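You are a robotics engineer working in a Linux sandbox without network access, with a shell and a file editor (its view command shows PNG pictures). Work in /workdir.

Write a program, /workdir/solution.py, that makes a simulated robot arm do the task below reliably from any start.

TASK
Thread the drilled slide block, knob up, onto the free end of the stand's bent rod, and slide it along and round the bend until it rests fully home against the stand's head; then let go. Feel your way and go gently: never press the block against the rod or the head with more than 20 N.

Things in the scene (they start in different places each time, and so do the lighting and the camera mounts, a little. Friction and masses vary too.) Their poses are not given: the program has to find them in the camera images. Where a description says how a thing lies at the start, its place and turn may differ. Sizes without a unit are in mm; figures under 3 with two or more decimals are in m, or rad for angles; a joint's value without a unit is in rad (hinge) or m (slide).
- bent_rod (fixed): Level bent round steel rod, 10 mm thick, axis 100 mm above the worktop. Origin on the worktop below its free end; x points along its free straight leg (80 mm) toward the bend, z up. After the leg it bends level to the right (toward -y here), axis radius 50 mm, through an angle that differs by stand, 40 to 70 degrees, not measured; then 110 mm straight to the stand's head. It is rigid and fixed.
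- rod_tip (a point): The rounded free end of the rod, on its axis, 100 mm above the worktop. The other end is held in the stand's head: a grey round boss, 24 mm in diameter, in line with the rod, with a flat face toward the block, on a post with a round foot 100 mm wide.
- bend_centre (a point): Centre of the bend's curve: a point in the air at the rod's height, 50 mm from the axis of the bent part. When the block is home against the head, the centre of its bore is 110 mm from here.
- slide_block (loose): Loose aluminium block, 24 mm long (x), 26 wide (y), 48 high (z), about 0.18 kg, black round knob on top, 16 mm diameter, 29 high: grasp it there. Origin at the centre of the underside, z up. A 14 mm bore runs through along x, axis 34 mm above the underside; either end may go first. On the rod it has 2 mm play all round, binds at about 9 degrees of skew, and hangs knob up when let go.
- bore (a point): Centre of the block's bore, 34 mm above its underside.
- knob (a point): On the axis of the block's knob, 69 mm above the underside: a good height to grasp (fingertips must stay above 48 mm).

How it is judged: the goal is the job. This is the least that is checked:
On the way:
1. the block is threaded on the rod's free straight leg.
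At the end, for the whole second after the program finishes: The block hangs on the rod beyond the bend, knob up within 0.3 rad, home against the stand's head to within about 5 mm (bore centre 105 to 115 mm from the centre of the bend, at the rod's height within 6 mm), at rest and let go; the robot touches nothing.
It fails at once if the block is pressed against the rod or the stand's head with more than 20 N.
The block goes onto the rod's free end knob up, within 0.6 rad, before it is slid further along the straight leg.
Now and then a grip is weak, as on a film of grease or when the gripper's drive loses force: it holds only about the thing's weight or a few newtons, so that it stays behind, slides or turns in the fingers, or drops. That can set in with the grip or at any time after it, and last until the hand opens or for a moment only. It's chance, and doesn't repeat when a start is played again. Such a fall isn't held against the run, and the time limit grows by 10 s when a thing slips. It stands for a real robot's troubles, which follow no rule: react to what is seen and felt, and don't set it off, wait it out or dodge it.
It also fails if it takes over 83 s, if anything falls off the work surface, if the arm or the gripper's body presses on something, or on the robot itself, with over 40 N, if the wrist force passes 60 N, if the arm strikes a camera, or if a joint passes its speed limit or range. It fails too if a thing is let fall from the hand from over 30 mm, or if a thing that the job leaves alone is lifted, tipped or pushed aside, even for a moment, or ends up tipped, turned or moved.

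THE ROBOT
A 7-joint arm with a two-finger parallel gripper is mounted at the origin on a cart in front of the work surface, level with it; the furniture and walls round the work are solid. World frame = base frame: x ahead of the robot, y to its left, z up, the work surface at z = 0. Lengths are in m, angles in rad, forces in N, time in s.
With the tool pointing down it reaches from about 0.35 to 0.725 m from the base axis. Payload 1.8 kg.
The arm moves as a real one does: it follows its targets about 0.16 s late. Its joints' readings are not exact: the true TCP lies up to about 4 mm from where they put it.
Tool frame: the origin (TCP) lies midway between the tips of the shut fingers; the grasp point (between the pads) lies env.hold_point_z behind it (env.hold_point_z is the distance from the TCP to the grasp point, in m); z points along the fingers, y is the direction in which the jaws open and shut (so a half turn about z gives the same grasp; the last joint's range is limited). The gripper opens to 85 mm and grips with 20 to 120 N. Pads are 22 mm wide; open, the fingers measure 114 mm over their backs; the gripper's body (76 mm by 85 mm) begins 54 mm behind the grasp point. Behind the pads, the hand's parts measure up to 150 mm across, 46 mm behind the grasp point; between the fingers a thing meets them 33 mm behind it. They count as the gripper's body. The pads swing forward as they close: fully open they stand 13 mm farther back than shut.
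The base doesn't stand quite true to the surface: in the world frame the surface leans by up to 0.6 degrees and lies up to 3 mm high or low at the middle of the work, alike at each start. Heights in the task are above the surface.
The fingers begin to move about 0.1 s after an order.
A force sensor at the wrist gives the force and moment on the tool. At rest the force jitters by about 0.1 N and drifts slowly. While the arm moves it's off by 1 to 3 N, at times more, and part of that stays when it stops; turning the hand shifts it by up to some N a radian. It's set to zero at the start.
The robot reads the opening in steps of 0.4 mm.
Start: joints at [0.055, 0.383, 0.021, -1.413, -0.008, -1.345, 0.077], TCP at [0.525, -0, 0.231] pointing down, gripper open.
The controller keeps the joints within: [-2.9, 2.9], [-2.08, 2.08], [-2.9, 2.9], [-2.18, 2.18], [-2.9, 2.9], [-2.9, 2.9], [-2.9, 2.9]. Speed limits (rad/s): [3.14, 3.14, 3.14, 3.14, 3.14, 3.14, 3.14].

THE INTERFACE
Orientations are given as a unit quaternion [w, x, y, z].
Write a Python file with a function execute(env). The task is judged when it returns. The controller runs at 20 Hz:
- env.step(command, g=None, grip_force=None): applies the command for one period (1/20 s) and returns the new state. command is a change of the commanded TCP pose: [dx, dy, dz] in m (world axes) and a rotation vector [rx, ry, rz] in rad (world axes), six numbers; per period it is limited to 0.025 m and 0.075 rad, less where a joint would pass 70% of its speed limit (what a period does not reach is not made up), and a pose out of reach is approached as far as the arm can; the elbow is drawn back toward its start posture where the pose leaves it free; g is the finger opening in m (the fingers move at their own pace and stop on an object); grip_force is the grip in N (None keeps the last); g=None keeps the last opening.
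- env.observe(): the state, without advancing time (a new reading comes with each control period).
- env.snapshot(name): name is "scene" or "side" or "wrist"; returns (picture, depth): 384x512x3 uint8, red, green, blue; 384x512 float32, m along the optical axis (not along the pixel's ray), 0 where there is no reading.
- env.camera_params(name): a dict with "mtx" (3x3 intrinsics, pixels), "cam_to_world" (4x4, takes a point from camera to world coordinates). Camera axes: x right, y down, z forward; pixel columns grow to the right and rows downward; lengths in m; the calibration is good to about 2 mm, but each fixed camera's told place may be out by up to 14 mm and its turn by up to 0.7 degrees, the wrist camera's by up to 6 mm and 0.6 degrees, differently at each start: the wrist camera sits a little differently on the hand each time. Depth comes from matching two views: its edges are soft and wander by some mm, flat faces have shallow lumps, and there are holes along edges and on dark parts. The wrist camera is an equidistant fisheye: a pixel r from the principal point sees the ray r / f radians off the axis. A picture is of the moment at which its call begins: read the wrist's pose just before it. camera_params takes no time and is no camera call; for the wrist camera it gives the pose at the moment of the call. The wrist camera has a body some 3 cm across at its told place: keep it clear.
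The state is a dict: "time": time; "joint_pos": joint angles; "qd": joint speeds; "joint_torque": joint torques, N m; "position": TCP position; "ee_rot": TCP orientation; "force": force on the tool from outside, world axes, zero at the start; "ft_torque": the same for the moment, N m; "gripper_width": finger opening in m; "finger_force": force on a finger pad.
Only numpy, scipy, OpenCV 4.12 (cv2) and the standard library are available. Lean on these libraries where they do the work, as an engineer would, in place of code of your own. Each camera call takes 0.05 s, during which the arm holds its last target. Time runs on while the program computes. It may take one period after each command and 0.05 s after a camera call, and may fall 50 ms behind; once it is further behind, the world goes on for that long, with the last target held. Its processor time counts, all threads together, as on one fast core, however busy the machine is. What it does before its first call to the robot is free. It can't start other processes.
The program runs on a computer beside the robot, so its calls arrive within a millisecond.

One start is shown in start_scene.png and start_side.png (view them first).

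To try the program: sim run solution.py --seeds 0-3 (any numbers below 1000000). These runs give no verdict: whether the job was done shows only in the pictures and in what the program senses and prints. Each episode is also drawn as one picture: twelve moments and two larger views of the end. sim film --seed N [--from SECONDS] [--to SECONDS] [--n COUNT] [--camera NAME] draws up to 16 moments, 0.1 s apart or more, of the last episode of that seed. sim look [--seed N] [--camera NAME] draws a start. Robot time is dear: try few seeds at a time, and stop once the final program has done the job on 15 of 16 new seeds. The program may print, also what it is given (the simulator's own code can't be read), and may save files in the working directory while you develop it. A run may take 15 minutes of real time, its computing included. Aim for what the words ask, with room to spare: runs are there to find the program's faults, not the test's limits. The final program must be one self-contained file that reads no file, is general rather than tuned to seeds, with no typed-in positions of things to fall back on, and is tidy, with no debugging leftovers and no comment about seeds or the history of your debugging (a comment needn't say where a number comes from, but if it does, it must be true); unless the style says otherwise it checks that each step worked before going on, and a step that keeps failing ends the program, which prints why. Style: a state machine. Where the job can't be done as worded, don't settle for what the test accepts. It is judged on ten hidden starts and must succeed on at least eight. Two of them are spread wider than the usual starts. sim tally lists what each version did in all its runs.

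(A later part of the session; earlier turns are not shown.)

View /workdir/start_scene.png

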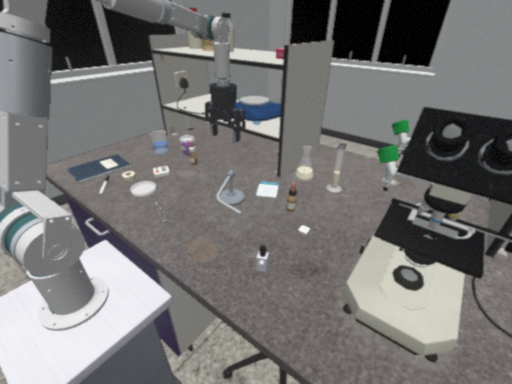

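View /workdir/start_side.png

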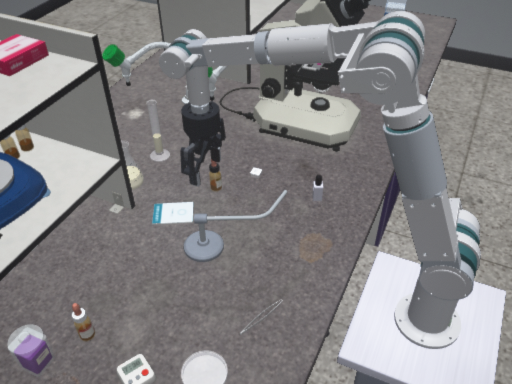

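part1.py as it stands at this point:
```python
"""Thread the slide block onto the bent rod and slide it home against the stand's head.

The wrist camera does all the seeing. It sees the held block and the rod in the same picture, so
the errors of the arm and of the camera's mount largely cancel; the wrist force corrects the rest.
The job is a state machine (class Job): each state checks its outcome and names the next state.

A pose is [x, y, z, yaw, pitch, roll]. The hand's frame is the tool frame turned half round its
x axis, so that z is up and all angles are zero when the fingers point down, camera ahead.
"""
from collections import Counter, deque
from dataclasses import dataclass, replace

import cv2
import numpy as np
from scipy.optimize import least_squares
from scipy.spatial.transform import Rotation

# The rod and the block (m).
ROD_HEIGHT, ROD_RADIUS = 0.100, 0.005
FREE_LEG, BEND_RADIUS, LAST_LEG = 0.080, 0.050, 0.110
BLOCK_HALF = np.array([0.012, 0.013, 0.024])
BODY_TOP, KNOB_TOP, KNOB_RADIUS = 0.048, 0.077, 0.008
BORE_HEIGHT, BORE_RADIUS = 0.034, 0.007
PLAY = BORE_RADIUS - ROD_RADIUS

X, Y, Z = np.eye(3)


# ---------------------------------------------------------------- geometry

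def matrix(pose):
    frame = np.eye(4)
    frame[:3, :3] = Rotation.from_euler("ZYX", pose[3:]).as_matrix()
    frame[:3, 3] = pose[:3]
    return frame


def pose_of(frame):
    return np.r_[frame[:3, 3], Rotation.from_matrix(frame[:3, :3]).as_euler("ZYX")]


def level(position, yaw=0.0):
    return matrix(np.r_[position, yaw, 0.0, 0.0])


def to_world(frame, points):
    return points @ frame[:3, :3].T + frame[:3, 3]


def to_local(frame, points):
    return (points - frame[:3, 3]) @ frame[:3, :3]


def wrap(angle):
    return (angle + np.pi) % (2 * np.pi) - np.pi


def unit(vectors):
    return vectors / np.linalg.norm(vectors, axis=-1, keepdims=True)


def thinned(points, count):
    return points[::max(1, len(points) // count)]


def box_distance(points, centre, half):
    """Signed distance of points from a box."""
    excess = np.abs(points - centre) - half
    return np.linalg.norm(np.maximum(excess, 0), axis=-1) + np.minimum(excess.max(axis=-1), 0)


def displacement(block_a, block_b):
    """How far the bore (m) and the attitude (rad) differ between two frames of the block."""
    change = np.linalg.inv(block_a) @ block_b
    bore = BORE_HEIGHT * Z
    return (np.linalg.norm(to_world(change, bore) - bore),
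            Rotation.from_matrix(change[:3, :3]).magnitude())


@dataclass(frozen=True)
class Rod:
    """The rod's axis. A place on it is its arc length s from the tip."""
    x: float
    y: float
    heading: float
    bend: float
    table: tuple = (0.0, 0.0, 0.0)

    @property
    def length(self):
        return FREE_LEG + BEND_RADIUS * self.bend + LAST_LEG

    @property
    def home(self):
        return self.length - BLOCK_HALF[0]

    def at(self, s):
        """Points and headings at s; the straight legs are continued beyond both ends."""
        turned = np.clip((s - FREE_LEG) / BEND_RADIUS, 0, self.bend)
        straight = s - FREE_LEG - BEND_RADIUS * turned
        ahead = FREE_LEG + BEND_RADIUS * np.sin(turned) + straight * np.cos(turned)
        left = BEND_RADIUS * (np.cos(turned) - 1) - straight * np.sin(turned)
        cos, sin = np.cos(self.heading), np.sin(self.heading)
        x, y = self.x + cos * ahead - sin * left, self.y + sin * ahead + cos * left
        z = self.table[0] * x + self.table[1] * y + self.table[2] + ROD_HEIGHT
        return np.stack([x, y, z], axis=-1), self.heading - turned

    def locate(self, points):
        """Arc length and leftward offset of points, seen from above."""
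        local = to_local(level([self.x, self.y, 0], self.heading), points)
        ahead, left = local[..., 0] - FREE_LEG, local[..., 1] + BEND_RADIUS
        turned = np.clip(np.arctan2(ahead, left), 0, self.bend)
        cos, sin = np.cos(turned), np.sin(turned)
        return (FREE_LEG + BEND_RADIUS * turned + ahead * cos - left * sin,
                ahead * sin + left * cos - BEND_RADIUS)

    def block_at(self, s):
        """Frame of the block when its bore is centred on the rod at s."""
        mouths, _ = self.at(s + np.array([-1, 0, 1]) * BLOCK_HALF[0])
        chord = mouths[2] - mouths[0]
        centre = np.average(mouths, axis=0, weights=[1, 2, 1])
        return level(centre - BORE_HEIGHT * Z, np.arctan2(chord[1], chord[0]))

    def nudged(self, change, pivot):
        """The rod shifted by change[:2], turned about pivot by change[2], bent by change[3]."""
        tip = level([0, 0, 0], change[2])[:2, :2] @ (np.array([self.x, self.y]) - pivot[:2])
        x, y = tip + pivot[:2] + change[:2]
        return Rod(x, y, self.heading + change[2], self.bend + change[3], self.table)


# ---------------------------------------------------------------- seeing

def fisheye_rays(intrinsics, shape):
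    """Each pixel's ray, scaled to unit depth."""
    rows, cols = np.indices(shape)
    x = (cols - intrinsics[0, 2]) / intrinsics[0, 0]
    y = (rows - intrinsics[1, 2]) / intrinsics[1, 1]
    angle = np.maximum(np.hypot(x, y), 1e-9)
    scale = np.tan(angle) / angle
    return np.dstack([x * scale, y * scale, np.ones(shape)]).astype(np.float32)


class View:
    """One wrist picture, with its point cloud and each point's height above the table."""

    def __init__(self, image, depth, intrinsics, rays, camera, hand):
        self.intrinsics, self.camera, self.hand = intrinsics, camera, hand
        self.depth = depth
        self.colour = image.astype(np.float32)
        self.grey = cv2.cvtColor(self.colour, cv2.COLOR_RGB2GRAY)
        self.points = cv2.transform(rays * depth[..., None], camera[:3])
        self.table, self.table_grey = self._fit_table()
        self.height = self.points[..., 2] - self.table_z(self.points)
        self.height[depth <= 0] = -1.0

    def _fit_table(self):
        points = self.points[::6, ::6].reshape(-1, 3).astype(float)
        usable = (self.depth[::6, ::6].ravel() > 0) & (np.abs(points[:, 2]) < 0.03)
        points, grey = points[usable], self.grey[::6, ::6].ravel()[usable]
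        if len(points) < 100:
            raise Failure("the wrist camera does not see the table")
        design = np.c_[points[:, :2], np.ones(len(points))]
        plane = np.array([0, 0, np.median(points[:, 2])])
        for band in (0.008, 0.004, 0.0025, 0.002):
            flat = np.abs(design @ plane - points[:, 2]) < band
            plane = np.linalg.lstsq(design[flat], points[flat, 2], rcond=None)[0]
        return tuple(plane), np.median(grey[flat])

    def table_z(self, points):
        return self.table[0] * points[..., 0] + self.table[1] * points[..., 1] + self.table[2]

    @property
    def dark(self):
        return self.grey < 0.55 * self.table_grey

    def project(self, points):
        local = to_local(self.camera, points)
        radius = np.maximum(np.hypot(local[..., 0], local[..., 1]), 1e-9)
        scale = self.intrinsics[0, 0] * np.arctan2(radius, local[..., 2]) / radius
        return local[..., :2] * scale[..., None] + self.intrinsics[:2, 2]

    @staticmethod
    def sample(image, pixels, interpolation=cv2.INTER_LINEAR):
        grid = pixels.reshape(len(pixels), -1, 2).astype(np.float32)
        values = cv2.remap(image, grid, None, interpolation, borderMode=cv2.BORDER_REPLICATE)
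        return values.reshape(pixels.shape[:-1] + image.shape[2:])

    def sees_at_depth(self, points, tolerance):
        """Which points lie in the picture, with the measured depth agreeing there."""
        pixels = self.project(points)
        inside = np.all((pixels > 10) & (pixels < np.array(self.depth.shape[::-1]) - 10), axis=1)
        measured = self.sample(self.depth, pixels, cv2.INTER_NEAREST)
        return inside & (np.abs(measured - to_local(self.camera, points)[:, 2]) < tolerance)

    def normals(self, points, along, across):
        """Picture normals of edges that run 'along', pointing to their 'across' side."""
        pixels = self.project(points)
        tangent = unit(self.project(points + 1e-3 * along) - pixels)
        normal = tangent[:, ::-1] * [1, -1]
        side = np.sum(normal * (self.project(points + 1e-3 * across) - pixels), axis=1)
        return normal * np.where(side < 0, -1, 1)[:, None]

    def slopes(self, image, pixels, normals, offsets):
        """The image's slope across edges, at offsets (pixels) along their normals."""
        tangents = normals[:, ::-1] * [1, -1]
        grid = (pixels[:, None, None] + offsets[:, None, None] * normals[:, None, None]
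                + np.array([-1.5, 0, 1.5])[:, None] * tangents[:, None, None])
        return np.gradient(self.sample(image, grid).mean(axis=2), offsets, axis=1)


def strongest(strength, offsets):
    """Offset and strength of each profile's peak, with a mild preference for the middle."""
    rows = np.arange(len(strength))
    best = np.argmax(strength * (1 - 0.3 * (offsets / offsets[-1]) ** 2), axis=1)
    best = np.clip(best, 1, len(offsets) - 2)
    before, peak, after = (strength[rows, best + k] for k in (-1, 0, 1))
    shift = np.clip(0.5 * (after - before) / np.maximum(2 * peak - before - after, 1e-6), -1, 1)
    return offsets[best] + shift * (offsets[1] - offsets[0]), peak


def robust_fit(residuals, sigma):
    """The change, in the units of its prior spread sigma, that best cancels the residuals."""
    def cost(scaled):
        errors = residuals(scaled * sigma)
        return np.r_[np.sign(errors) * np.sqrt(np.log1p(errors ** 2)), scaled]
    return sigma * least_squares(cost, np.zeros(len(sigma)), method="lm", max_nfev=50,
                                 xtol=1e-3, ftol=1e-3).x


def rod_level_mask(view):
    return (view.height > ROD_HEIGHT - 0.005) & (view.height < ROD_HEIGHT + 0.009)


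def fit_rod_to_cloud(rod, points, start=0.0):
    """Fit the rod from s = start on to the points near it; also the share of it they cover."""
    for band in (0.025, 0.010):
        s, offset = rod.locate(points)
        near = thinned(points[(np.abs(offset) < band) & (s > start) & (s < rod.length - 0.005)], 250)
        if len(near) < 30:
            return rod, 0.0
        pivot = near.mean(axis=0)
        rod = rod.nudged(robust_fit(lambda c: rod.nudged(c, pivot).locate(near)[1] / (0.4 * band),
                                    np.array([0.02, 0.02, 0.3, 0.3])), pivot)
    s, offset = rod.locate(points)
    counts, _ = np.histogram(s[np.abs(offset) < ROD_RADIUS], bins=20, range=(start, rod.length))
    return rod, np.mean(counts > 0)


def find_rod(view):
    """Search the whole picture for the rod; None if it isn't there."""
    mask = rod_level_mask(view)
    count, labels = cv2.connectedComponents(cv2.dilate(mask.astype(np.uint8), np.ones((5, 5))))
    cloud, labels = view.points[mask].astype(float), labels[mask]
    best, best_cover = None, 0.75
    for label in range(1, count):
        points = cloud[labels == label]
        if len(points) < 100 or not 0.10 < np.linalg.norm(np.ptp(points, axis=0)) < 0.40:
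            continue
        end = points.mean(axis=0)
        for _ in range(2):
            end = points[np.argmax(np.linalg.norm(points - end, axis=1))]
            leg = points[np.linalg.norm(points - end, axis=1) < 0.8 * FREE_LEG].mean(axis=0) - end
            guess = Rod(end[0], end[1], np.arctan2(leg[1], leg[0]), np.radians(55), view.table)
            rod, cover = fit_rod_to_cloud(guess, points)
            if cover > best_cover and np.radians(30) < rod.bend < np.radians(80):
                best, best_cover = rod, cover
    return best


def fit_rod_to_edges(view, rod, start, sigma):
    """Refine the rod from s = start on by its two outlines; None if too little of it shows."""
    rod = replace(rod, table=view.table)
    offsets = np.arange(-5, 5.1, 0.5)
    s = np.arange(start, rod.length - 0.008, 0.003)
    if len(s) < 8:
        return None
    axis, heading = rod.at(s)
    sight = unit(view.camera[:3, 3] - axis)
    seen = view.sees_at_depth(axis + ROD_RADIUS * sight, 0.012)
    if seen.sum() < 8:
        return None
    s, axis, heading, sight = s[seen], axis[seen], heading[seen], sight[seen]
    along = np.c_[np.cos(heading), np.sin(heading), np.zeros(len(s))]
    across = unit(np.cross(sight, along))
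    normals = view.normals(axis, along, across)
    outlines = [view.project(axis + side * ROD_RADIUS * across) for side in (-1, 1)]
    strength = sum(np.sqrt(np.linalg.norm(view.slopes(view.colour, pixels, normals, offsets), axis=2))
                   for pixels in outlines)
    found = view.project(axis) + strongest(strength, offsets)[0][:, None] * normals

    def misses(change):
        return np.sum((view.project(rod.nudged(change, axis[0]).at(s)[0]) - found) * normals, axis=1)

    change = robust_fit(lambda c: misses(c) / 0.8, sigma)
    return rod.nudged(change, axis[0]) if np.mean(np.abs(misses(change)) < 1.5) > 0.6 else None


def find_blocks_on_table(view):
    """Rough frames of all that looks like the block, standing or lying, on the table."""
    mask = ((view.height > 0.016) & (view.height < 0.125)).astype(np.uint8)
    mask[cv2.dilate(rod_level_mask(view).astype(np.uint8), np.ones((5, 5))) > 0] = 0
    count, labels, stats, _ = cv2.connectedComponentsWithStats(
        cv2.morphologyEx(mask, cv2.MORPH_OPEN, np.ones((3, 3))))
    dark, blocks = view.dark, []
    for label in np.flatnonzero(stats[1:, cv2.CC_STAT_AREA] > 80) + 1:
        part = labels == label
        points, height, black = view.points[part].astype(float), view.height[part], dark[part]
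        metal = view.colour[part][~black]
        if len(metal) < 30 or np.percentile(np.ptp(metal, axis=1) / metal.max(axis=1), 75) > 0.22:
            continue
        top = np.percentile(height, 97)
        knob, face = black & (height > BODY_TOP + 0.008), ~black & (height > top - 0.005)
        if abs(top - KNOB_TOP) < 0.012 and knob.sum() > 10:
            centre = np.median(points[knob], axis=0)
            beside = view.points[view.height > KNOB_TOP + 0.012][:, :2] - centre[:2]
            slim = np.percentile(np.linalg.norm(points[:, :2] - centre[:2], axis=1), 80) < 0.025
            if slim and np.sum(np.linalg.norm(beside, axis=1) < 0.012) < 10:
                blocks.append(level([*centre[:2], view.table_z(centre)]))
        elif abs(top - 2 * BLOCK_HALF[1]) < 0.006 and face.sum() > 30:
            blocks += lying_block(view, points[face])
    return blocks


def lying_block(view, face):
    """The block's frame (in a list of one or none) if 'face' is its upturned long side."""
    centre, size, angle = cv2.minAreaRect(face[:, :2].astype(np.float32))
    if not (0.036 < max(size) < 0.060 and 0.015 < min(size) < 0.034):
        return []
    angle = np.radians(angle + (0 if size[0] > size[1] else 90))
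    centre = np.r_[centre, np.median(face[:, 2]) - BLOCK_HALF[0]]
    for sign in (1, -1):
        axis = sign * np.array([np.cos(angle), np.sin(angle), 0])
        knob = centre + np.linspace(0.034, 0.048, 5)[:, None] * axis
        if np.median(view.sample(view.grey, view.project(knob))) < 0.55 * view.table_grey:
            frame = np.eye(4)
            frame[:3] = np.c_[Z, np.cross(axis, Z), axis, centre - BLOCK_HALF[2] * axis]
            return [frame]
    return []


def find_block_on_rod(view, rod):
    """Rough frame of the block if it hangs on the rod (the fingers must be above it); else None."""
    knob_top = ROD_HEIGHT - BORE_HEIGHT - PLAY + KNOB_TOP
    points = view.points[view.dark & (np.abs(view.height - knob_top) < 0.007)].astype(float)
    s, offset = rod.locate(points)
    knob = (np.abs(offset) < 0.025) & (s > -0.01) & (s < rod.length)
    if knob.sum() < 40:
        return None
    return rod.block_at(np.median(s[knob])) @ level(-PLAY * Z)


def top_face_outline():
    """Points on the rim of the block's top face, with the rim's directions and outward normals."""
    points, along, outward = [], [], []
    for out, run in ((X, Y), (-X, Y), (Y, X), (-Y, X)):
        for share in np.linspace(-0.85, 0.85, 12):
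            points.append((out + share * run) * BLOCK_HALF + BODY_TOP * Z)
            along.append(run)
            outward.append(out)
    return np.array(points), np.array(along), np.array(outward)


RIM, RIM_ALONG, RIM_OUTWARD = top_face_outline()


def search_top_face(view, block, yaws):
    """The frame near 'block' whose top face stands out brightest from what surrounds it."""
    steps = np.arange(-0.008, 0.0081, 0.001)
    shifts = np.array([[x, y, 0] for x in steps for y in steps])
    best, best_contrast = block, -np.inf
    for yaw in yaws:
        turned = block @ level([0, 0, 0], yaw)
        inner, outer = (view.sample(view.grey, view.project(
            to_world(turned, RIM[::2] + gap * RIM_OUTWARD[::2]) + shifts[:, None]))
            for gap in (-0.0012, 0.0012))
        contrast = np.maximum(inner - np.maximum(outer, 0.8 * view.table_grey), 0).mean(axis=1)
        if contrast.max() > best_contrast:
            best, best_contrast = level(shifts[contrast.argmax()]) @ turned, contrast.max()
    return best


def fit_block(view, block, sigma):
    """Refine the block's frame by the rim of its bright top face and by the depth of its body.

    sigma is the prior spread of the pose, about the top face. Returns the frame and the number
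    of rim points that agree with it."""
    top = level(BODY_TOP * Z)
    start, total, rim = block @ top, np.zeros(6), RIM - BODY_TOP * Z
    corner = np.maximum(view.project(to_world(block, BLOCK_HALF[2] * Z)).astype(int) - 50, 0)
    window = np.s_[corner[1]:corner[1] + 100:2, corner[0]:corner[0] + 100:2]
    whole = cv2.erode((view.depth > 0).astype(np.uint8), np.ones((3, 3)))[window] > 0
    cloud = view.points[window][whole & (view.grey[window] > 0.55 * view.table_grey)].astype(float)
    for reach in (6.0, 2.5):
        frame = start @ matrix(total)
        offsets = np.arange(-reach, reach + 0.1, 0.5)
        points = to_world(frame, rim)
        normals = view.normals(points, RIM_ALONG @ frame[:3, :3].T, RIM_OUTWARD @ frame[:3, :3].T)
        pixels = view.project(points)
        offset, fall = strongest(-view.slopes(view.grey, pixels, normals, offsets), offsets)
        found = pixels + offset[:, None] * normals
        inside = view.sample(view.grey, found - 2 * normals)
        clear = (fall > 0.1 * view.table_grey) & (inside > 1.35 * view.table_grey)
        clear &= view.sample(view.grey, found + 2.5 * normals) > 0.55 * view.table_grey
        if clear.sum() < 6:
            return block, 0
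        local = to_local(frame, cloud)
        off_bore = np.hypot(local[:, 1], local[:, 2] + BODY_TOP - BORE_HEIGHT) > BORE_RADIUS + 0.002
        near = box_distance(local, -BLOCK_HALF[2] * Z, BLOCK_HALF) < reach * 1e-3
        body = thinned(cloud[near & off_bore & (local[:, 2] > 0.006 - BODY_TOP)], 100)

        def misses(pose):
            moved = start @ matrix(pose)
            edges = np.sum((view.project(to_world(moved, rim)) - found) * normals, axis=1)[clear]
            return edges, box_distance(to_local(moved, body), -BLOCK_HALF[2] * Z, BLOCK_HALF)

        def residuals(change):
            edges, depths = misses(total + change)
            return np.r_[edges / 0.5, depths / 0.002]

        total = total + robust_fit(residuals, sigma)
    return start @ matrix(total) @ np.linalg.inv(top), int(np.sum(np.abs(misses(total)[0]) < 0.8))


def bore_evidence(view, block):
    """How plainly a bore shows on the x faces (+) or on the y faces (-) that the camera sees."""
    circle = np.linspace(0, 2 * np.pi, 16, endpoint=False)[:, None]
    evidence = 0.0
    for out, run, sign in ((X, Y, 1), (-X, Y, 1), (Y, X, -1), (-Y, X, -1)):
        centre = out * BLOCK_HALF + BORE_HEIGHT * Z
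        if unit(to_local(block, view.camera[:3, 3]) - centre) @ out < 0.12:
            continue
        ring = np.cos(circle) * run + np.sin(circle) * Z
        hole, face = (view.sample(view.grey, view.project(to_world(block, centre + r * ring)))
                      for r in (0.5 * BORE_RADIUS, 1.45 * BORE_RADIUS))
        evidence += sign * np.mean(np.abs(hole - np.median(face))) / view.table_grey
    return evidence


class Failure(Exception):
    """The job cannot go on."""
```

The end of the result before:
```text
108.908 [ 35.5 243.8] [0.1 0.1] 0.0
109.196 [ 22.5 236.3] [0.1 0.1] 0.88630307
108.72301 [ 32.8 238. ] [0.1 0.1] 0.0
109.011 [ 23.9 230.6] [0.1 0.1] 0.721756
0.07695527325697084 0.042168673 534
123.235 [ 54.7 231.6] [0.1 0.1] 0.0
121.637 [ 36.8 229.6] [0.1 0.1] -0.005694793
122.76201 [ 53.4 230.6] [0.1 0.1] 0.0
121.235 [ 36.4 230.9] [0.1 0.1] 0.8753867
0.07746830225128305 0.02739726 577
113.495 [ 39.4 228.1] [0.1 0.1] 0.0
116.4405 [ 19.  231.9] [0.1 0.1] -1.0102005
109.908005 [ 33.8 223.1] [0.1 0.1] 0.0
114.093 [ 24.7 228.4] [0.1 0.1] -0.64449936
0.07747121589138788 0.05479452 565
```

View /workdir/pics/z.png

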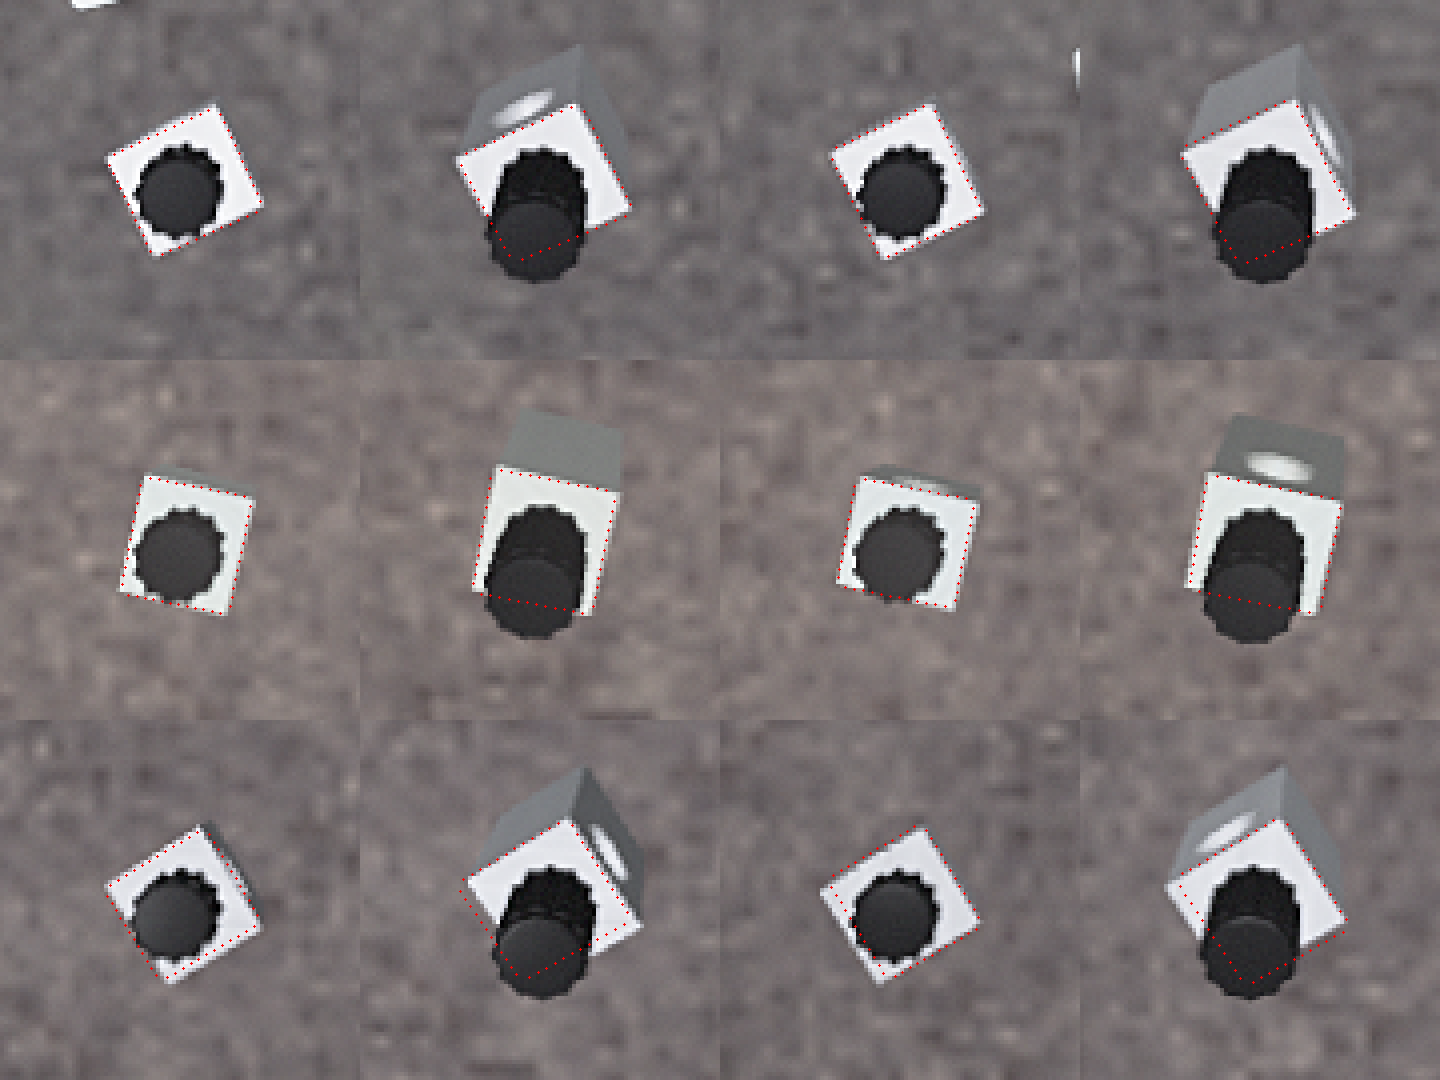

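```bash
cd /workdir; python3 - <<'E'
s=open('part1.py').read()
s=s.replace('''            beside = view.points[view.height > KNOB_TOP + 0.012][:, :2] - centre[:2]
''','''            beside = view.points[(view.height > KNOB_TOP + 0.012) & (view.height < 0.11)][:, :2] - centre[:2]
''')
s=s.replace("0.55 * self.table_grey","DARK * self.table_grey").replace("0.55 * view.table_grey","DARK * view.table_grey")
s=s.replace('''

class Failure(Exception):
    """The job cannot go on."""
''','')
s=s.replace('''X, Y, Z = np.eye(3)
''','''# The hand and its motion.
PERIOD = 0.05
OPENING = 0.042             # finger opening round the knob
GRIP_FORCE = 90.0
GRASP_HEIGHT = 0.052        # fingertips above the block's underside
HOVER_HEIGHT = 0.125        # fingertips above the block's underside while looking at it
WRIST_LENGTH = 0.32         # roughly, from the fingertips back to the wrist
HAND_BOXES = [              # centre and half size, in the hand's frame
    ([0, 0, 0.020], [0.012, 0.040, 0.020]),         # fingers
    ([0, 0, 0.060], [0.020, 0.070, 0.022]),         # linkage
    ([0, 0, 0.160], [0.043, 0.043, 0.088]),         # body
    ([0.070, -0.020, 0.150], [0.035, 0.025, 0.025]),  # camera
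]
LOOKOUTS = [(0.51, 0.0, 0.34), (0.50, -0.15, 0.32), (0.50, 0.15, 0.32), (0.40, 0.0, 0.32)]

# Sliding.
STAND_OFF = -0.026          # arc length of the bore when lined up in front of the tip
SAFELY_ON = 0.016           # arc length beyond which the block hangs when let go
SLIDE_SPEED, FEEL_SPEED = 0.020, 0.008
FORCE_DEADBAND, BLOCKED_FORCE, HOME_FORCE = 1.5, 6.0, 3.0
COMPLIANCE = 3e-5           # sideways give per period, m per N
BUMP_FORCE = 12.0

# Prior spreads for the fits.
STANDING = np.array([0.003, 0.003, 1e-5, 0.1, 1e-4, 1e-4])
HANGING = np.array([0.003, 0.003, 0.001, 0.1, 0.02, 0.1])
HELD = np.array([0.002, 0.002, 0.002, 0.08, 0.03, 0.02])
ROD_LOOSE = np.array([0.003, 0.003, 0.03, 0.02])
ROD_TIGHT = np.array([0.0003, 0.0003, 0.004, 0.002])

DARK = 0.62                 # the knob and the fingers are darker than this share of the table
MAX_TRIES = 5

X, Y, Z = np.eye(3)


class Failure(Exception):
    """The job cannot go on."""


class Bump(Exception):
    """The hand met something on a move that should have been free."""


class Dropped(Exception):
    """The fingers have shut on nothing."""
''')
open('part1.py','w').write(s)
E
cat > part2.py <<'E'


def hand_clearance(hand, obstacles):
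    local = to_local(hand, obstacles)
    return min(box_distance(local, centre, half).min(initial=1.0) for centre, half in HAND_BOXES)


def within_reach(hand):
    """Whether the wrist is at a workable distance and the last joint well inside its range."""
    wrist = to_world(hand, WRIST_LENGTH * Z)
    twist = pose_of(hand)[3] - np.arctan2(hand[1, 3], hand[0, 3])
    return 0.33 < np.hypot(*wrist[:2]) < 0.73 and abs(twist) < 2.6


# ---------------------------------------------------------------- moving

class Arm:
    """Motion, touch and pictures. 'target' is the pose at which the hand will come to rest."""
    FLIP = Rotation.from_euler("x", np.pi)

    def __init__(self, env):
        self.env = env
        self.state = env.observe()
        self.target = pose_of(self.hand)
        self.forces = deque([self.state["force"]], maxlen=4)
        self.camera_offset = np.zeros(3)
        self.holding = False
        self.rays = None

    @property
    def hand(self):
        frame = level(self.state["position"])
        frame[:3, :3] = (Rotation.from_quat(np.roll(self.state["ee_rot"], -1)) * self.FLIP).as_matrix()
        return frame

    @property
    def mean_force(self):
        return np.mean(self.forces, axis=0)

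    def step(self, pose, **fingers):
        turn = Rotation.from_euler("ZYX", pose[3:]) * Rotation.from_euler("ZYX", self.target[3:]).inv()
        self.state = self.env.step(np.r_[pose[:3] - self.target[:3], turn.as_rotvec()], **fingers)
        self.target = np.array(pose)
        self.forces.append(self.state["force"])
        if self.holding and self.state["gripper_width"] < 0.007:
            self.holding = False
            raise Dropped

    def wait(self, seconds):
        for _ in range(round(seconds / PERIOD)):
            self.step(self.target)

    def move(self, frame, speed=0.2, exact=False):
        """Move smoothly to a frame; if exact, also come to rest and remove the remaining error."""
        start, goal = self.target, pose_of(frame)
        distance, turn = np.linalg.norm(goal[:3] - start[:3]), np.linalg.norm(goal[3:] - start[3:])
        duration = max(distance / speed, turn / 0.9, 3.2 * np.sqrt(distance), 0.15)
        before = self.mean_force
        for share in np.linspace(0, 1, int(duration / PERIOD) + 2)[1:]:
            self.step(start + (goal - start) * share ** 2 * (3 - 2 * share))
            if np.linalg.norm(self.state["force"] - before) > BUMP_FORCE:
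                back = pose_of(self.hand)
                back[:3] += 0.004 * unit(self.state["force"] - before)
                self.step(back)
                raise Bump
        if exact:
            self.settle()
            if np.linalg.norm(goal[:3] - self.target[:3]) > 0.0007:
                self.move(frame)
                self.wait(0.2)
            else:
                self.step(goal)

    def shift(self, vector, **how):
        self.move(level(vector) @ matrix(self.target), **how)

    def settle(self):
        """Wait until the hand, touching nothing, is at rest, and take that pose as the target."""
        recent = deque(maxlen=4)
        for _ in range(24):
            self.step(self.target)
            recent.append(pose_of(self.hand))
            if len(recent) == 4 and np.ptp(recent, axis=0)[:3].max() < 0.0006:
                break
        self.target = np.mean(recent, axis=0)

    def feel_down(self, depth, speed):
        """Lower the hand until it touches, then ease off. Returns whether it touched."""
        free = self.mean_force[2]
        for _ in range(int(depth / speed / PERIOD)):
            self.step(self.target - np.r_[speed * PERIOD * Z, 0, 0, 0])
            if self.state["force"][2] - free > 2.5:
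                self.step(np.r_[self.target[:2], self.state["position"][2], self.target[3:]])
                return True
        return False

    def fingers(self, opening, wait=True):
        """Order a finger opening; returns the width at which the fingers stop."""
        self.holding = False
        self.step(self.target, g=opening, grip_force=GRIP_FORCE)
        widths = deque(maxlen=3)
        for count in range(30 if wait else 0):
            self.step(self.target)
            widths.append(self.state["gripper_width"])
            if count > 4 and np.ptp(widths) < 0.0005:
                break
        return self.state["gripper_width"]

    def look(self):
        self.state = self.env.observe()
        params, hand = self.env.camera_params("wrist"), self.hand
        image, depth = self.env.snapshot("wrist")
        if self.rays is None:
            self.rays = fisheye_rays(params["mtx"], depth.shape)
        camera = level(hand[:3, :3] @ self.camera_offset) @ params["cam_to_world"]
        return View(image, depth, params["mtx"], self.rays, camera, hand)


# ---------------------------------------------------------------- the job

class Job:
    """The state machine. A state is a method that returns the next state, or None when done.

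    survey > inspect > touch_knob > grasp > carry > line_up > slide > release > verify
    After a slip: set_down or release, then search and, as need be, fetch or regrasp."""

    def __init__(self, env):
        self.arm = Arm(env)
        self.rod = None
        self.block = None           # last known frame of the block
        self.grip = None            # frame of the held block in the hand
        self.s = STAND_OFF          # how far along the rod the block is
        self.obstacles = None
        self.free_spot = None       # where the block first stood
        self.xy_calibrated = self.z_calibrated = False
        self.jams = 0

    def run(self):
        state, tries = self.survey, Counter()
        while state is not None:
            tries[state.__name__] += 1
            if tries[state.__name__] > MAX_TRIES:
                raise Failure(f"step '{state.__name__}' keeps failing")
            self.report(state.__name__)
            try:
                state = state()
            except Dropped:
                self.report("the block has left the fingers")
                self.block = self.arm.hand @ self.grip
                state = self.search
            except Bump:
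                self.report("unexpected contact")
                state = self.recover

    def report(self, text):
        print(f"{self.arm.state['time']:5.1f} s  {text}")

    # ---- finding the block and picking it up

    def survey(self):
        """Find the rod, the block and whatever else stands on the table."""
        self.arm.fingers(OPENING, wait=False)
        clouds = []
        for position in LOOKOUTS:
            self.arm.move(level(position))
            self.arm.settle()
            view = self.arm.look()
            clouds.append(self.standing_things(view))
            self.rod = self.rod or find_rod(view)
            if self.block is None:
                self.block = self.choose_block(view, view.hand[:3, 3])
            if self.rod and self.block is not None:
                cloud = np.vstack(clouds)
                self.free_spot = level([*self.block[:2, 3], view.table_z(self.block[:3, 3])])
                own = np.linalg.norm(cloud[:, :2] - self.block[:2, 3], axis=1) < 0.035
                self.obstacles = cloud[~own & (np.abs(self.rod.locate(cloud)[1]) > 0.010)
                                       | ~own & (self.rod.locate(cloud)[0] > self.rod.length - 0.01)
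                                       | ~own & (self.rod.locate(cloud)[0] < -0.02)]
                return self.next_for_block()
        raise Failure(f"cannot find the {'block' if self.rod else 'rod'}")

    @staticmethod
    def standing_things(view):
        """Points of the things on the table, without the hand and the depth's soft edges."""
        spread = cv2.morphologyEx(view.depth, cv2.MORPH_GRADIENT, np.ones((3, 3)))
        points = view.points[(view.height > 0.007) & (view.height < 0.25) & (spread < 0.012)]
        return thinned(points.astype(float), 3000)

    @staticmethod
    def choose_block(view, near):
        return min(find_blocks_on_table(view), default=None,
                   key=lambda block: np.linalg.norm(block[:2, 3] - near[:2]))

    def things_around(self):
        """Obstacle points, the rod's axis among them."""
        return np.vstack([self.obstacles, self.rod.at(np.arange(0, self.rod.length, 0.004))[0]])

    def next_for_block(self):
        standing = self.block[2, 2] > 0.9
        if not standing or not self.xy_calibrated:
            return self.inspect if standing else self.fetch
        return self.inspect

    def measure_standing_block(self, yaw):
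        """Look at the standing block from above, the hand at this yaw. None if it isn't seen."""
        self.arm.move(level(self.block[:3, 3] + HOVER_HEIGHT * Z, yaw))
        self.arm.wait(0.3)
        view = self.arm.look()
        block = self.choose_block(view, self.block[:3, 3])
        if block is None or block[2, 2] < 0.9:
            return None
        block = search_top_face(view, block, np.radians(np.arange(0, 90, 6)))
        if bore_evidence(view, block) < 0.12 * np.cos(2 * (pose_of(block)[3] - yaw)):
            block = block @ level([0, 0, 0], np.pi / 2)
        block, agreeing = fit_block(view, search_top_face(view, block, [0]), STANDING)
        if agreeing < 14:
            return None
        self.block = block
        return view

    def grasp_yaw(self):
        """The hand's yaw for a grasp with the bore ahead; None if there is no room for one."""
        yaws = wrap(pose_of(self.block)[3] + np.array([0, np.pi]))
        middle = (self.rod.heading + self.arm.target[3]) / 2 - 0.3
        for yaw in sorted(yaws, key=lambda angle: abs(angle - middle)):
            hand = level(self.block[:3, 3] + GRASP_HEIGHT * Z, yaw)
            if within_reach(hand) and hand_clearance(hand, self.things_around()) > 0.010:
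                return yaw
        return None

    def inspect(self):
        """Measure the block. At first, two views a quarter turn apart also locate the camera."""
        if self.xy_calibrated:
            if self.measure_standing_block(self.arm.target[3]) is None:
                return self.search
        else:
            turns, places = [], []
            for yaw in (-0.1, 1.4):
                view = self.measure_standing_block(yaw)
                if view is None:
                    return self.search
                turns.append(view.hand[:2, :2])
                places.append(self.block[:2, 3])
            offset = np.linalg.solve(turns[0] - turns[1], places[1] - places[0])
            if np.linalg.norm(offset) > 0.015:
                return self.inspect
            self.arm.camera_offset[:2] = offset
            self.block = level([*(turns[1] @ offset), 0]) @ self.block
            self.rod = self.rod.nudged(np.r_[offset, 0, 0], Z)
            self.xy_calibrated = True
        yaw = self.grasp_yaw()
        if yaw is None:
            return self.fetch
        self.block = level(self.block[:3, 3], yaw)
        return self.grasp if self.z_calibrated else self.touch_knob

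    def touch_knob(self):
        """Touch the knob's top with the shut fingers, which gives the camera's height error."""
        self.arm.fingers(0.0, wait=False)
        self.arm.move(self.block @ level((KNOB_TOP + 0.011) * Z), exact=True)
        if not self.arm.feel_down(0.022, 0.012):
            self.arm.fingers(OPENING, wait=False)
            return self.inspect
        error = self.arm.state["position"][2] - KNOB_TOP - self.block[2, 3]
        self.arm.camera_offset[2] = error
        self.block, self.free_spot = level(error * Z) @ self.block, level(error * Z) @ self.free_spot
        self.rod = replace(self.rod, table=tuple(np.add(self.rod.table, error * Z)))
        self.z_calibrated = True
        self.arm.step(self.arm.target + np.r_[0.002 * Z, 0, 0, 0])
        return self.grasp

    def take_knob(self):
        """Close the fingers on the knob and measure the grip. Returns whether that worked."""
        if self.arm.state["gripper_width"] < OPENING - 0.005:
            self.arm.fingers(OPENING)
        above = self.block @ level((KNOB_TOP + 0.008) * Z)
        if self.arm.target[2] > above[2, 3]:
            self.arm.move(above)
        self.arm.move(self.block @ level(GRASP_HEIGHT * Z), speed=0.06, exact=True)
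        if not 0.009 < self.arm.fingers(0.0) < 0.020:
            return False
        self.arm.holding = True
        self.grip = level(-GRASP_HEIGHT * Z)
        grip = self.see_grip(self.arm.look(), search=True)
        if grip is not None:
            self.grip = grip
        return grip is not None

    def see_grip(self, view, search=False):
        """The held block's frame in the hand; None if it isn't about where it was."""
        block = view.hand @ self.grip
        if search:
            block = search_top_face(view, block, np.radians(np.arange(-18, 19, 6)))
            block, _ = fit_block(view, block, 2 * HELD)
        block, agreeing = fit_block(view, block, HELD)
        return np.linalg.inv(view.hand) @ block if agreeing >= 14 else None

    def grip_is_sound(self, grip):
        """Whether the block still sits deep and straight enough in the fingers to be threaded."""
        if grip is None:
            return False
        shift, turn = displacement(level(-GRASP_HEIGHT * Z), grip)
        return shift < 0.009 and turn < 0.25 and grip[2, 2] > np.cos(0.12)

    def grasp(self):
        """Grasp the standing block, bore ahead, and check that it comes up with the hand."""
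        if not self.take_knob():
            return self.search
        self.arm.shift(0.014 * Z)
        self.arm.wait(0.25)
        view = self.arm.look()
        grip = self.see_grip(view, search=True)
        if grip is None or displacement(self.grip, grip)[0] > 0.002:
            self.report("the block slips in the fingers")
            return self.set_down
        if bore_evidence(view, view.hand @ grip) < 0.1:
            self.report("the bore does not face ahead")
            return self.set_down
        return self.carry

    # ---- threading and sliding

    def hand_for(self, s):
        return self.rod.block_at(s) @ np.linalg.inv(self.grip)

    def carry(self):
        """Bring the block in front of the rod's tip, over whatever stands in the way."""
        self.s = STAND_OFF
        here, there = matrix(self.arm.target), self.hand_for(STAND_OFF - 0.010)
        path = np.linspace(here[:2, 3], there[:2, 3], 30)
        things = self.things_around()
        near = np.linalg.norm(things[:, None, :2] - path, axis=2).min(axis=1) < 0.030
        height = max(there[2, 3], things[near, 2].max(initial=0) + 0.020 - self.grip[2, 3])
        self.arm.move(level((height - here[2, 3]) * Z) @ here)
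        if height > there[2, 3]:
            self.arm.move(level((height - there[2, 3]) * Z) @ there, speed=0.13)
        self.arm.move(there, speed=0.13)
        return self.line_up

    def line_up(self):
        """Measure the rod and the held block in one picture, and put the bore on the rod's axis."""
        self.arm.settle()
        for _ in range(4):
            view = self.arm.look()
            grip = self.see_grip(view, search=True)
            if not self.grip_is_sound(grip):
                self.report("the block has slipped in the fingers")
                return self.set_down
            steady = displacement(self.grip, grip)[0] < 0.001
            self.grip = grip
            if not self.see_rod(view, 0.008):
                raise Failure("cannot measure the rod from its free end")
            shift, turn = displacement(view.hand @ grip, self.rod.block_at(STAND_OFF))
            if steady and shift < 0.001 and turn < 0.04:
                self.s = STAND_OFF
                return self.slide
            self.arm.move(self.hand_for(STAND_OFF), exact=True)
        return self.set_down

    def see_rod(self, view, start):
        rod = replace(self.rod, table=view.table)
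        rod, _ = fit_rod_to_cloud(rod, view.points[rod_level_mask(view)].astype(float), start)
        for _ in range(2):
            rod = rod and fit_rod_to_edges(view, rod, start, ROD_LOOSE)
        self.rod = rod or self.rod
        return rod is not None

    def track(self, first_grip):
        """Update the rod and the grip from a new picture. Returns whether the grip has held."""
        view = self.arm.look()
        grip = self.see_grip(view)
        if grip is None:
            return False
        shift, turn = displacement(first_grip, grip)
        if shift > 0.003 or turn > 0.13:
            return False
        self.grip = matrix(0.7 * pose_of(self.grip) + 0.3 * pose_of(grip))
        ahead = max(self.s + BLOCK_HALF[0] + 0.008, 0.008)
        self.rod = fit_rod_to_edges(view, self.rod, ahead, ROD_TIGHT) or self.rod
        return True

    def slide(self):
        """Follow the rod to the head, giving way to sideways forces and slowing as they grow."""
        arm, first_grip = self.arm, self.grip
        free = arm.mean_force       # what the sensor reads without contact
        give = np.zeros(2)          # offset from the seen axis: left, up
        drag = deque([0.0], maxlen=20)
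        speed, doubts, stalled = 0.0, 0, 0
        for count in range(1200):
            if count % 6 == 5 or doubts:
                doubts = 0 if self.track(first_grip) else doubts + 1
                if doubts > 1:
                    self.report("the block has slipped in the fingers")
                    return self.recover
            axes = self.rod.block_at(self.s)[:3, :3]
            force = (arm.state["force"] - free) @ axes
            resistance, side = -force[0], force[1:]
            at_head = self.s > self.rod.home - 0.005
            if at_head and resistance - np.median(drag) > HOME_FORCE:
                arm.shift(-0.001 * axes[:, 0])
                return self.release
            if self.s > self.rod.home + 0.008:
                self.report("the head is not where it was seen")
                return self.release
            if not at_head:
                drag.append(resistance)

            pressure = np.linalg.norm(side)
            give += COMPLIANCE * side * max(0.0, 1 - FORCE_DEADBAND / max(pressure, 1e-6))
            give = np.clip(give, -0.006, 0.006)
            entering = -BLOCK_HALF[0] - 0.006 < self.s < 0.0
            wanted = FEEL_SPEED if entering or self.s > self.rod.home - 0.009 else SLIDE_SPEED
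            wanted *= np.clip((BLOCKED_FORCE - max(resistance, 0.7 * pressure)) / 3.0, -0.5, 1.0)
            speed = min(0.0 if doubts else wanted, speed + 0.002)
            stalled = stalled + 1 if speed < 0.002 else 0
            if stalled > 30 or np.linalg.norm(force) > BUMP_FORCE:
                return self.unjam
            self.s += speed * PERIOD

            goal = pose_of(level(axes[:, 1:] @ give) @ self.hand_for(self.s))
            limit = np.array([0.0015, 0.0015, 0.0004, 0.03, 0.005, 0.005])
            arm.step(arm.target + np.clip(goal - arm.target, -limit, limit))
        raise Failure("the block makes no headway along the rod")

    def unjam(self):
        """The block won't go on: back off and measure afresh."""
        if self.s < SAFELY_ON + 0.004:
            self.back_off_tip()
            return self.line_up
        self.arm.shift(-0.003 * self.rod.block_at(self.s)[:3, 0])
        return self.release

    def back_off_tip(self):
        self.arm.shift((STAND_OFF - 0.010 - self.s) * self.rod.block_at(0.0)[:3, 0], speed=0.03)
        self.s = STAND_OFF

    def release(self):
        """Lower the block onto the rod and let go."""
        self.arm.shift(-0.75 * PLAY * Z)
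        self.arm.wait(0.15)
        self.block = self.rod.block_at(self.s)
        self.arm.fingers(OPENING)
        return self.verify

    def verify(self):
        """Rise clear of the block and see whether it hangs home against the head."""
        self.rise()
        self.arm.wait(0.3)
        view = self.arm.look()
        block = find_block_on_rod(view, self.rod)
        if block is None:
            return self.search
        if not self.measure_hanging_block(view, block):
            return self.search
        gap = self.rod.home - self.s
        self.report(f"the block hangs {1000 * gap:.1f} mm from home")
        return None if gap < 0.003 else self.regrasp

    # ---- getting the block back after a slip

    def rise(self):
        height = self.rod.at(0.0)[0][2] + 0.065
        if self.arm.target[2] < height:
            self.arm.shift((height - self.arm.target[2]) * Z)

    def measure_hanging_block(self, view, block):
        block = search_top_face(view, block, np.radians([-8, 0, 8]))
        block, agreeing = fit_block(view, block, HANGING)
        if agreeing < 12:
            return False
        self.s = float(self.rod.locate(to_world(block, BORE_HEIGHT * Z))[0])
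        self.block = level(to_world(block, BORE_HEIGHT * Z) - BORE_HEIGHT * Z, pose_of(block)[3])
        return True

    def recover(self):
        """Part with the block in the safest way at hand."""
        if not self.arm.holding:
            return self.search
        if self.s > SAFELY_ON:
            return self.release
        if self.s > STAND_OFF:
            self.back_off_tip()
        return self.set_down

    def set_down(self):
        """Stand the block on the table below the hand, so that it can be gripped anew."""
        arm = self.arm
        grip = self.see_grip(arm.look(), search=True)
        self.grip = self.grip if grip is None else grip
        block = matrix(arm.target) @ self.grip
        spot = np.r_[block[:2, 3], self.rod.table @ np.r_[block[:2, 3], 1]]
        drop = block[2, 3] - spot[2]
        if drop > 0.025:
            spot = self.clear_spot(spot, arm.target[3])
            arm.move(level(spot + drop * Z, pose_of(block)[3]) @ np.linalg.inv(self.grip))
            arm.shift((0.025 - drop) * Z, speed=0.1)
        arm.feel_down(0.035, 0.022)
        self.block = level(spot)
        arm.wait(0.15)
        arm.fingers(OPENING)
        return self.search

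    def clear_spot(self, near, yaw):
        """The nearest place on the table with room for the block and the hand above it."""
        things = self.things_around()
        for spot in np.linspace(near, self.free_spot[:3, 3], 12):
            roomy = np.linalg.norm(things[:, :2] - spot[:2], axis=1).min() > 0.045
            if roomy and hand_clearance(level(spot + GRASP_HEIGHT * Z, yaw), things) > 0.015:
                break
        return spot

    def search(self):
        """Look for the block where it was last, on the rod and on the table, then farther afield."""
        arm = self.arm
        arm.fingers(OPENING)
        self.rise()
        last = self.block[:3, 3]
        places = [None, level([*last[:2], 0.26], arm.target[3])] + [level(p) for p in LOOKOUTS]
        for place in places:
            if place is not None:
                arm.move(place)
            arm.settle()
            view = arm.look()
            block = find_block_on_rod(view, self.rod)
            if block is not None and self.measure_hanging_block(view, block):
                return self.regrasp
            block = self.choose_block(view, last)
            if block is not None:
                self.block, self.s = block, STAND_OFF
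                return self.inspect if block[2, 2] > 0.9 else self.fetch
        raise Failure("cannot find the block again")

    def regrasp(self):
        """Take the knob of the block that hangs on the rod."""
        if not self.take_knob():
            self.arm.fingers(OPENING)
            return self.search
        self.arm.move(self.hand_for(self.s), speed=0.02)
        self.arm.wait(0.35)
        return self.slide

    def fetch(self):
        """Take a block that lies, or stands hemmed in, and stand it where it first stood."""
        arm, things = self.arm, self.things_around()
        plan = self.plan_fetch(things)
        if plan is None:
            raise Failure("the block is where the hand cannot get at it")
        pick, place = plan
        self.rise()
        approach = pick @ level(0.045 * Z)
        arm.move(level(max(0.0, arm.target[2] - approach[2, 3]) * Z) @ approach)
        arm.move(approach)
        arm.move(pick, speed=0.06, exact=True)
        self.grip = np.linalg.inv(pick) @ self.block
        if arm.fingers(0.0) < 0.009:
            return self.search
        arm.holding = True
        arm.shift(0.045 * Z)
        arm.move(level(0.035 * Z) @ place)
        arm.move(level(0.008 * Z) @ place, exact=True)
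        arm.feel_down(0.018, 0.015)
        arm.wait(0.15)
        arm.fingers(OPENING + 0.01)
        self.block = self.free_spot
        arm.move(matrix(arm.target) @ level(0.06 * Z))
        arm.fingers(OPENING, wait=False)
        arm.shift(max(0.0, self.block[2, 3] + 0.10 - arm.target[2]) * Z)
        return self.inspect

    def plan_fetch(self, things):
        """The handiest pair of hand frames, to pick the block and to stand it up; None if none."""
        yaws = np.radians(np.arange(-150, 151, 15))
        if self.block[2, 2] > 0.9:
            knob = self.block[:3, 3] + (GRASP_HEIGHT + 0.008) * Z
            picks = [matrix(np.r_[knob, yaw, pitch, 0]) for yaw in yaws for pitch in (0, 0.6, -0.6)]
        else:
            middle = to_world(self.block, 0.9 * BLOCK_HALF[2] * Z) + 0.001 * Z
            toward_knob = np.arctan2(self.block[1, 2], self.block[0, 2])
            picks = [matrix(np.r_[middle, wrap(toward_knob + flip), np.cos(flip) * lean, 0])
                     for flip in (0, np.pi) for lean in np.radians([45, 35, 25])]

        def roomy(hand, margin):
            boxes = hand[2, 3] + np.array([hand[2, :3] @ c - np.abs(hand[2, :3]) @ h
                                           for c, h in HAND_BOXES[1:]])
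            return (within_reach(hand) and boxes.min() > self.free_spot[2, 3] + 0.010
                    and hand_clearance(hand, things) > margin)

        def effort(a, b):
            return np.linalg.norm(pose_of(a)[3:] - pose_of(b)[3:])

        here = matrix(self.arm.target)
        for margin in (0.020, 0.008):
            for pick in sorted(picks, key=lambda hand: effort(hand, here) + abs(abs(pose_of(hand)[4]) - 0.8)):
                if not (roomy(pick, margin) and roomy(pick @ level(0.045 * Z), margin)):
                    continue
                hold = np.linalg.inv(self.block) @ pick
                places = [self.free_spot @ level([0, 0, 0], yaw) @ hold
                          for yaw in np.radians(np.arange(0, 360, 15))]
                places = [place for place in places if roomy(place, 0.025)]
                if places:
                    return pick, min(places, key=lambda hand: effort(hand, pick))
        return None


def execute(env):
    try:
        Job(env).run()
        print("Done: the block hangs home against the head.")
    except Failure as reason:
        print(f"Giving up: {reason}.")
E
cat > devwrap.py <<'E'


import pickle as _pk, time as _tm
_execute=execute
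class _Env:
    def __init__(s,e): s.e=e;s.log=[];s.shots=[];s.hold_point_z=e.hold_point_z;s.job=None;s.hook=None
    def observe(s): return s.e.observe()
    def camera_params(s,n): s.p=s.e.camera_params(n);return s.p
    def snapshot(s,n):
        st=s.e.observe();r=s.e.snapshot(n);s.shots.append((r[0],r[1],s.p,st));return r
    def step(s,c,**k):
        if s.hook: k=s.hook(s,k)
        st=s.e.step(c,**k);j=s.job
        s.log.append((st,j.arm.target.copy(),j.s,j.rod and (j.rod.x,j.rod.y,j.rod.heading,j.rod.bend,j.rod.table),j.grip,j.arm.camera_offset.copy()));return st
HOOK=None
def execute(env):
    e=_Env(env);e.hook=HOOK;j=Job(e);e.job=j
    try: j.run();print('DONE')
    except Failure as r: print('GIVE UP',r)
    finally:
        n='data/r_%d.pkl'%(_tm.time_ns()//1000%10**10);_pk.dump((e.shots,e.log),open(n,'wb'));print(n,'cam',(j.arm.camera_offset*1000).round(1))
E
cat part1.py part2.py devwrap.py > dev.py; time sim run dev.py --seeds 0-2
```

```text
seed 0: stopped at 35.70 s: the program stopped with an error, or used up its computing time (35.7 s)
  peaks (forces smoothed over 0.04 s; joint_speed as a share of its limit): {'wrist_N': 7.79, 'joint_speed': 0.38}
  printed:
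    Traceback (most recent call last):
      File "/workdir/dev.py", line 1112, in execute
        n='data/r_%d.pkl'%(_tm.time_ns()//1000%10**10);_pk.dump((e.shots,e.log),open(n,'wb'));print(n,'cam',(j.arm.camera_offset*1000).round(1))
                                                       ~~~~~~~~^^^^^^^^^^^^^^^^^^^^^^^^^^^^^^
    OSError: [Errno 27] File too large
      0.0 s  survey
      1.5 s  inspect
      5.8 s  touch_knob
      9.3 s  grasp
     12.3 s  carry
     14.4 s  line_up
     15.9 s  slide
     33.9 s  the block has slipped in the fingers
     33.9 s  recover
     33.9 s  release
     34.6 s  verify
     35.6 s  the block hangs 0.8 mm from home
    DONE
seed 1: stopped at 35.70 s: the program stopped with an error, or used up its computing time (35.7 s)
  peaks (forces smoothed over 0.04 s; joint_speed as a share of its limit): {'wrist_N': 9.06, 'joint_speed': 0.38}
  printed:
    Traceback (most recent call last):
      File "/workdir/dev.py", line 1112, in execute
        n='data/r_%d.pkl'%(_tm.time_ns()//1000%10**10);_pk.dump((e.shots,e.log),open(n,'wb'));print(n,'cam',(j.arm.camera_offset*1000).round(1))
                                                       ~~~~~~~~^^^^^^^^^^^^^^^^^^^^^^^^^^^^^^
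    OSError: [Errno 27] File too large
      0.0 s  survey
      1.5 s  inspect
      5.8 s  touch_knob
      8.5 s  grasp
     11.4 s  carry
     14.5 s  line_up
     15.8 s  slide
     33.9 s  release
     34.6 s  verify
     35.6 s  the block hangs 0.4 mm from home
    DONE
seed 2: stopped at 40.75 s: the program stopped with an error, or used up its computing time (40.75 s)
  peaks (forces smoothed over 0.04 s; joint_speed as a share of its limit): {'wrist_N': 7.0, 'joint_speed': 0.38}
  printed:
    Traceback (most recent call last):
      File "/workdir/dev.py", line 1112, in execute
        n='data/r_%d.pkl'%(_tm.time_ns()//1000%10**10);_pk.dump((e.shots,e.log),open(n,'wb'));print(n,'cam',(j.arm.camera_offset*1000).round(1))
                                                       ~~~~~~~~^^^^^^^^^^^^^^^^^^^^^^^^^^^^^^
    OSError: [Errno 27] File too large
      0.0 s  survey
      1.5 s  inspect
      5.9 s  touch_knob
     11.1 s  grasp
     14.0 s  carry
     17.4 s  line_up
     21.1 s  slide
     38.9 s  release
     39.6 s  verify
     40.7 s  the block hangs 0.0 mm from home
    DONE
seed 0 drawn, picture: /workdir/pics/film_14_0.png
seed 1 drawn, picture: /workdir/pics/film_14_1.png
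seed 2 drawn, picture: /workdir/pics/film_14_2.png
3 run

real	1m50.217s
user	0m0.026s
sys	0m0.013s
```

View /workdir/pics/film_14_0.png

```bash
cd /workdir; wc -l part*.py dev.py; ls -la data | tail -8; rm data/r_*; sim tally
```

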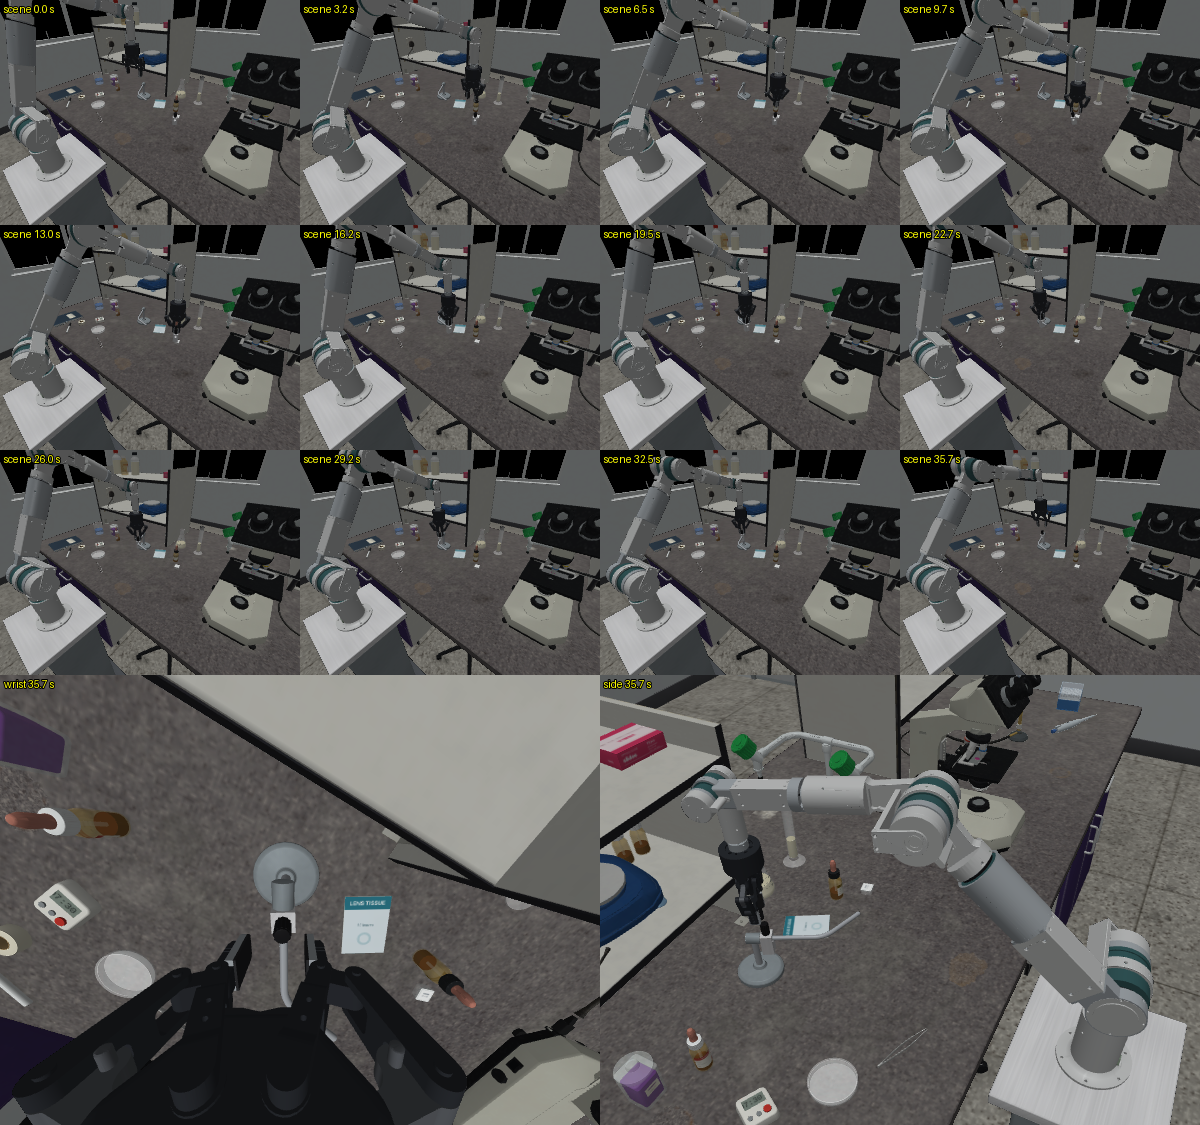

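```text
  481 part1.py
  610 part2.py
 1112 dev.py
 2203 total
-rw-r--r-- 1 agent agent  4130746 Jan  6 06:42 c_1799217767207129226.pkl
-rw-r--r-- 1 agent agent  4130746 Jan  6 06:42 c_1799217767239442874.pkl
-rw-r--r-- 1 agent agent 12647006 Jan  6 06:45 e_1799217915976838299.pkl
-rw-r--r-- 1 agent agent 12656015 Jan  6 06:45 e_1799217916657352818.pkl
-rw-r--r-- 1 agent agent 12665726 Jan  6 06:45 e_1799217919035858666.pkl
-rw-r--r-- 1 agent agent 67108864 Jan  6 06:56 r_8600666658.pkl
-rw-r--r-- 1 agent agent 67108864 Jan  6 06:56 r_8605682749.pkl
-rw-r--r-- 1 agent agent 67108864 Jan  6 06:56 r_8613836873.pkl
version 1, cap.py: 8 runs, on seeds 0-7; peak wrist force 0 N, highest fall 0 mm, largest shift of a thing to be left alone 0 mm
version 2, cap2.py: 3 runs, on seeds 0-2; peak wrist force 10 N, highest fall 0 mm, largest shift of a thing to be left alone 0 mm
version 3, dev.py: 3 runs, on seeds 0-2; peak wrist force 9 N, highest fall 0 mm, largest shift of a thing to be left alone 0 mm
The program as it stands hasn't run.
```

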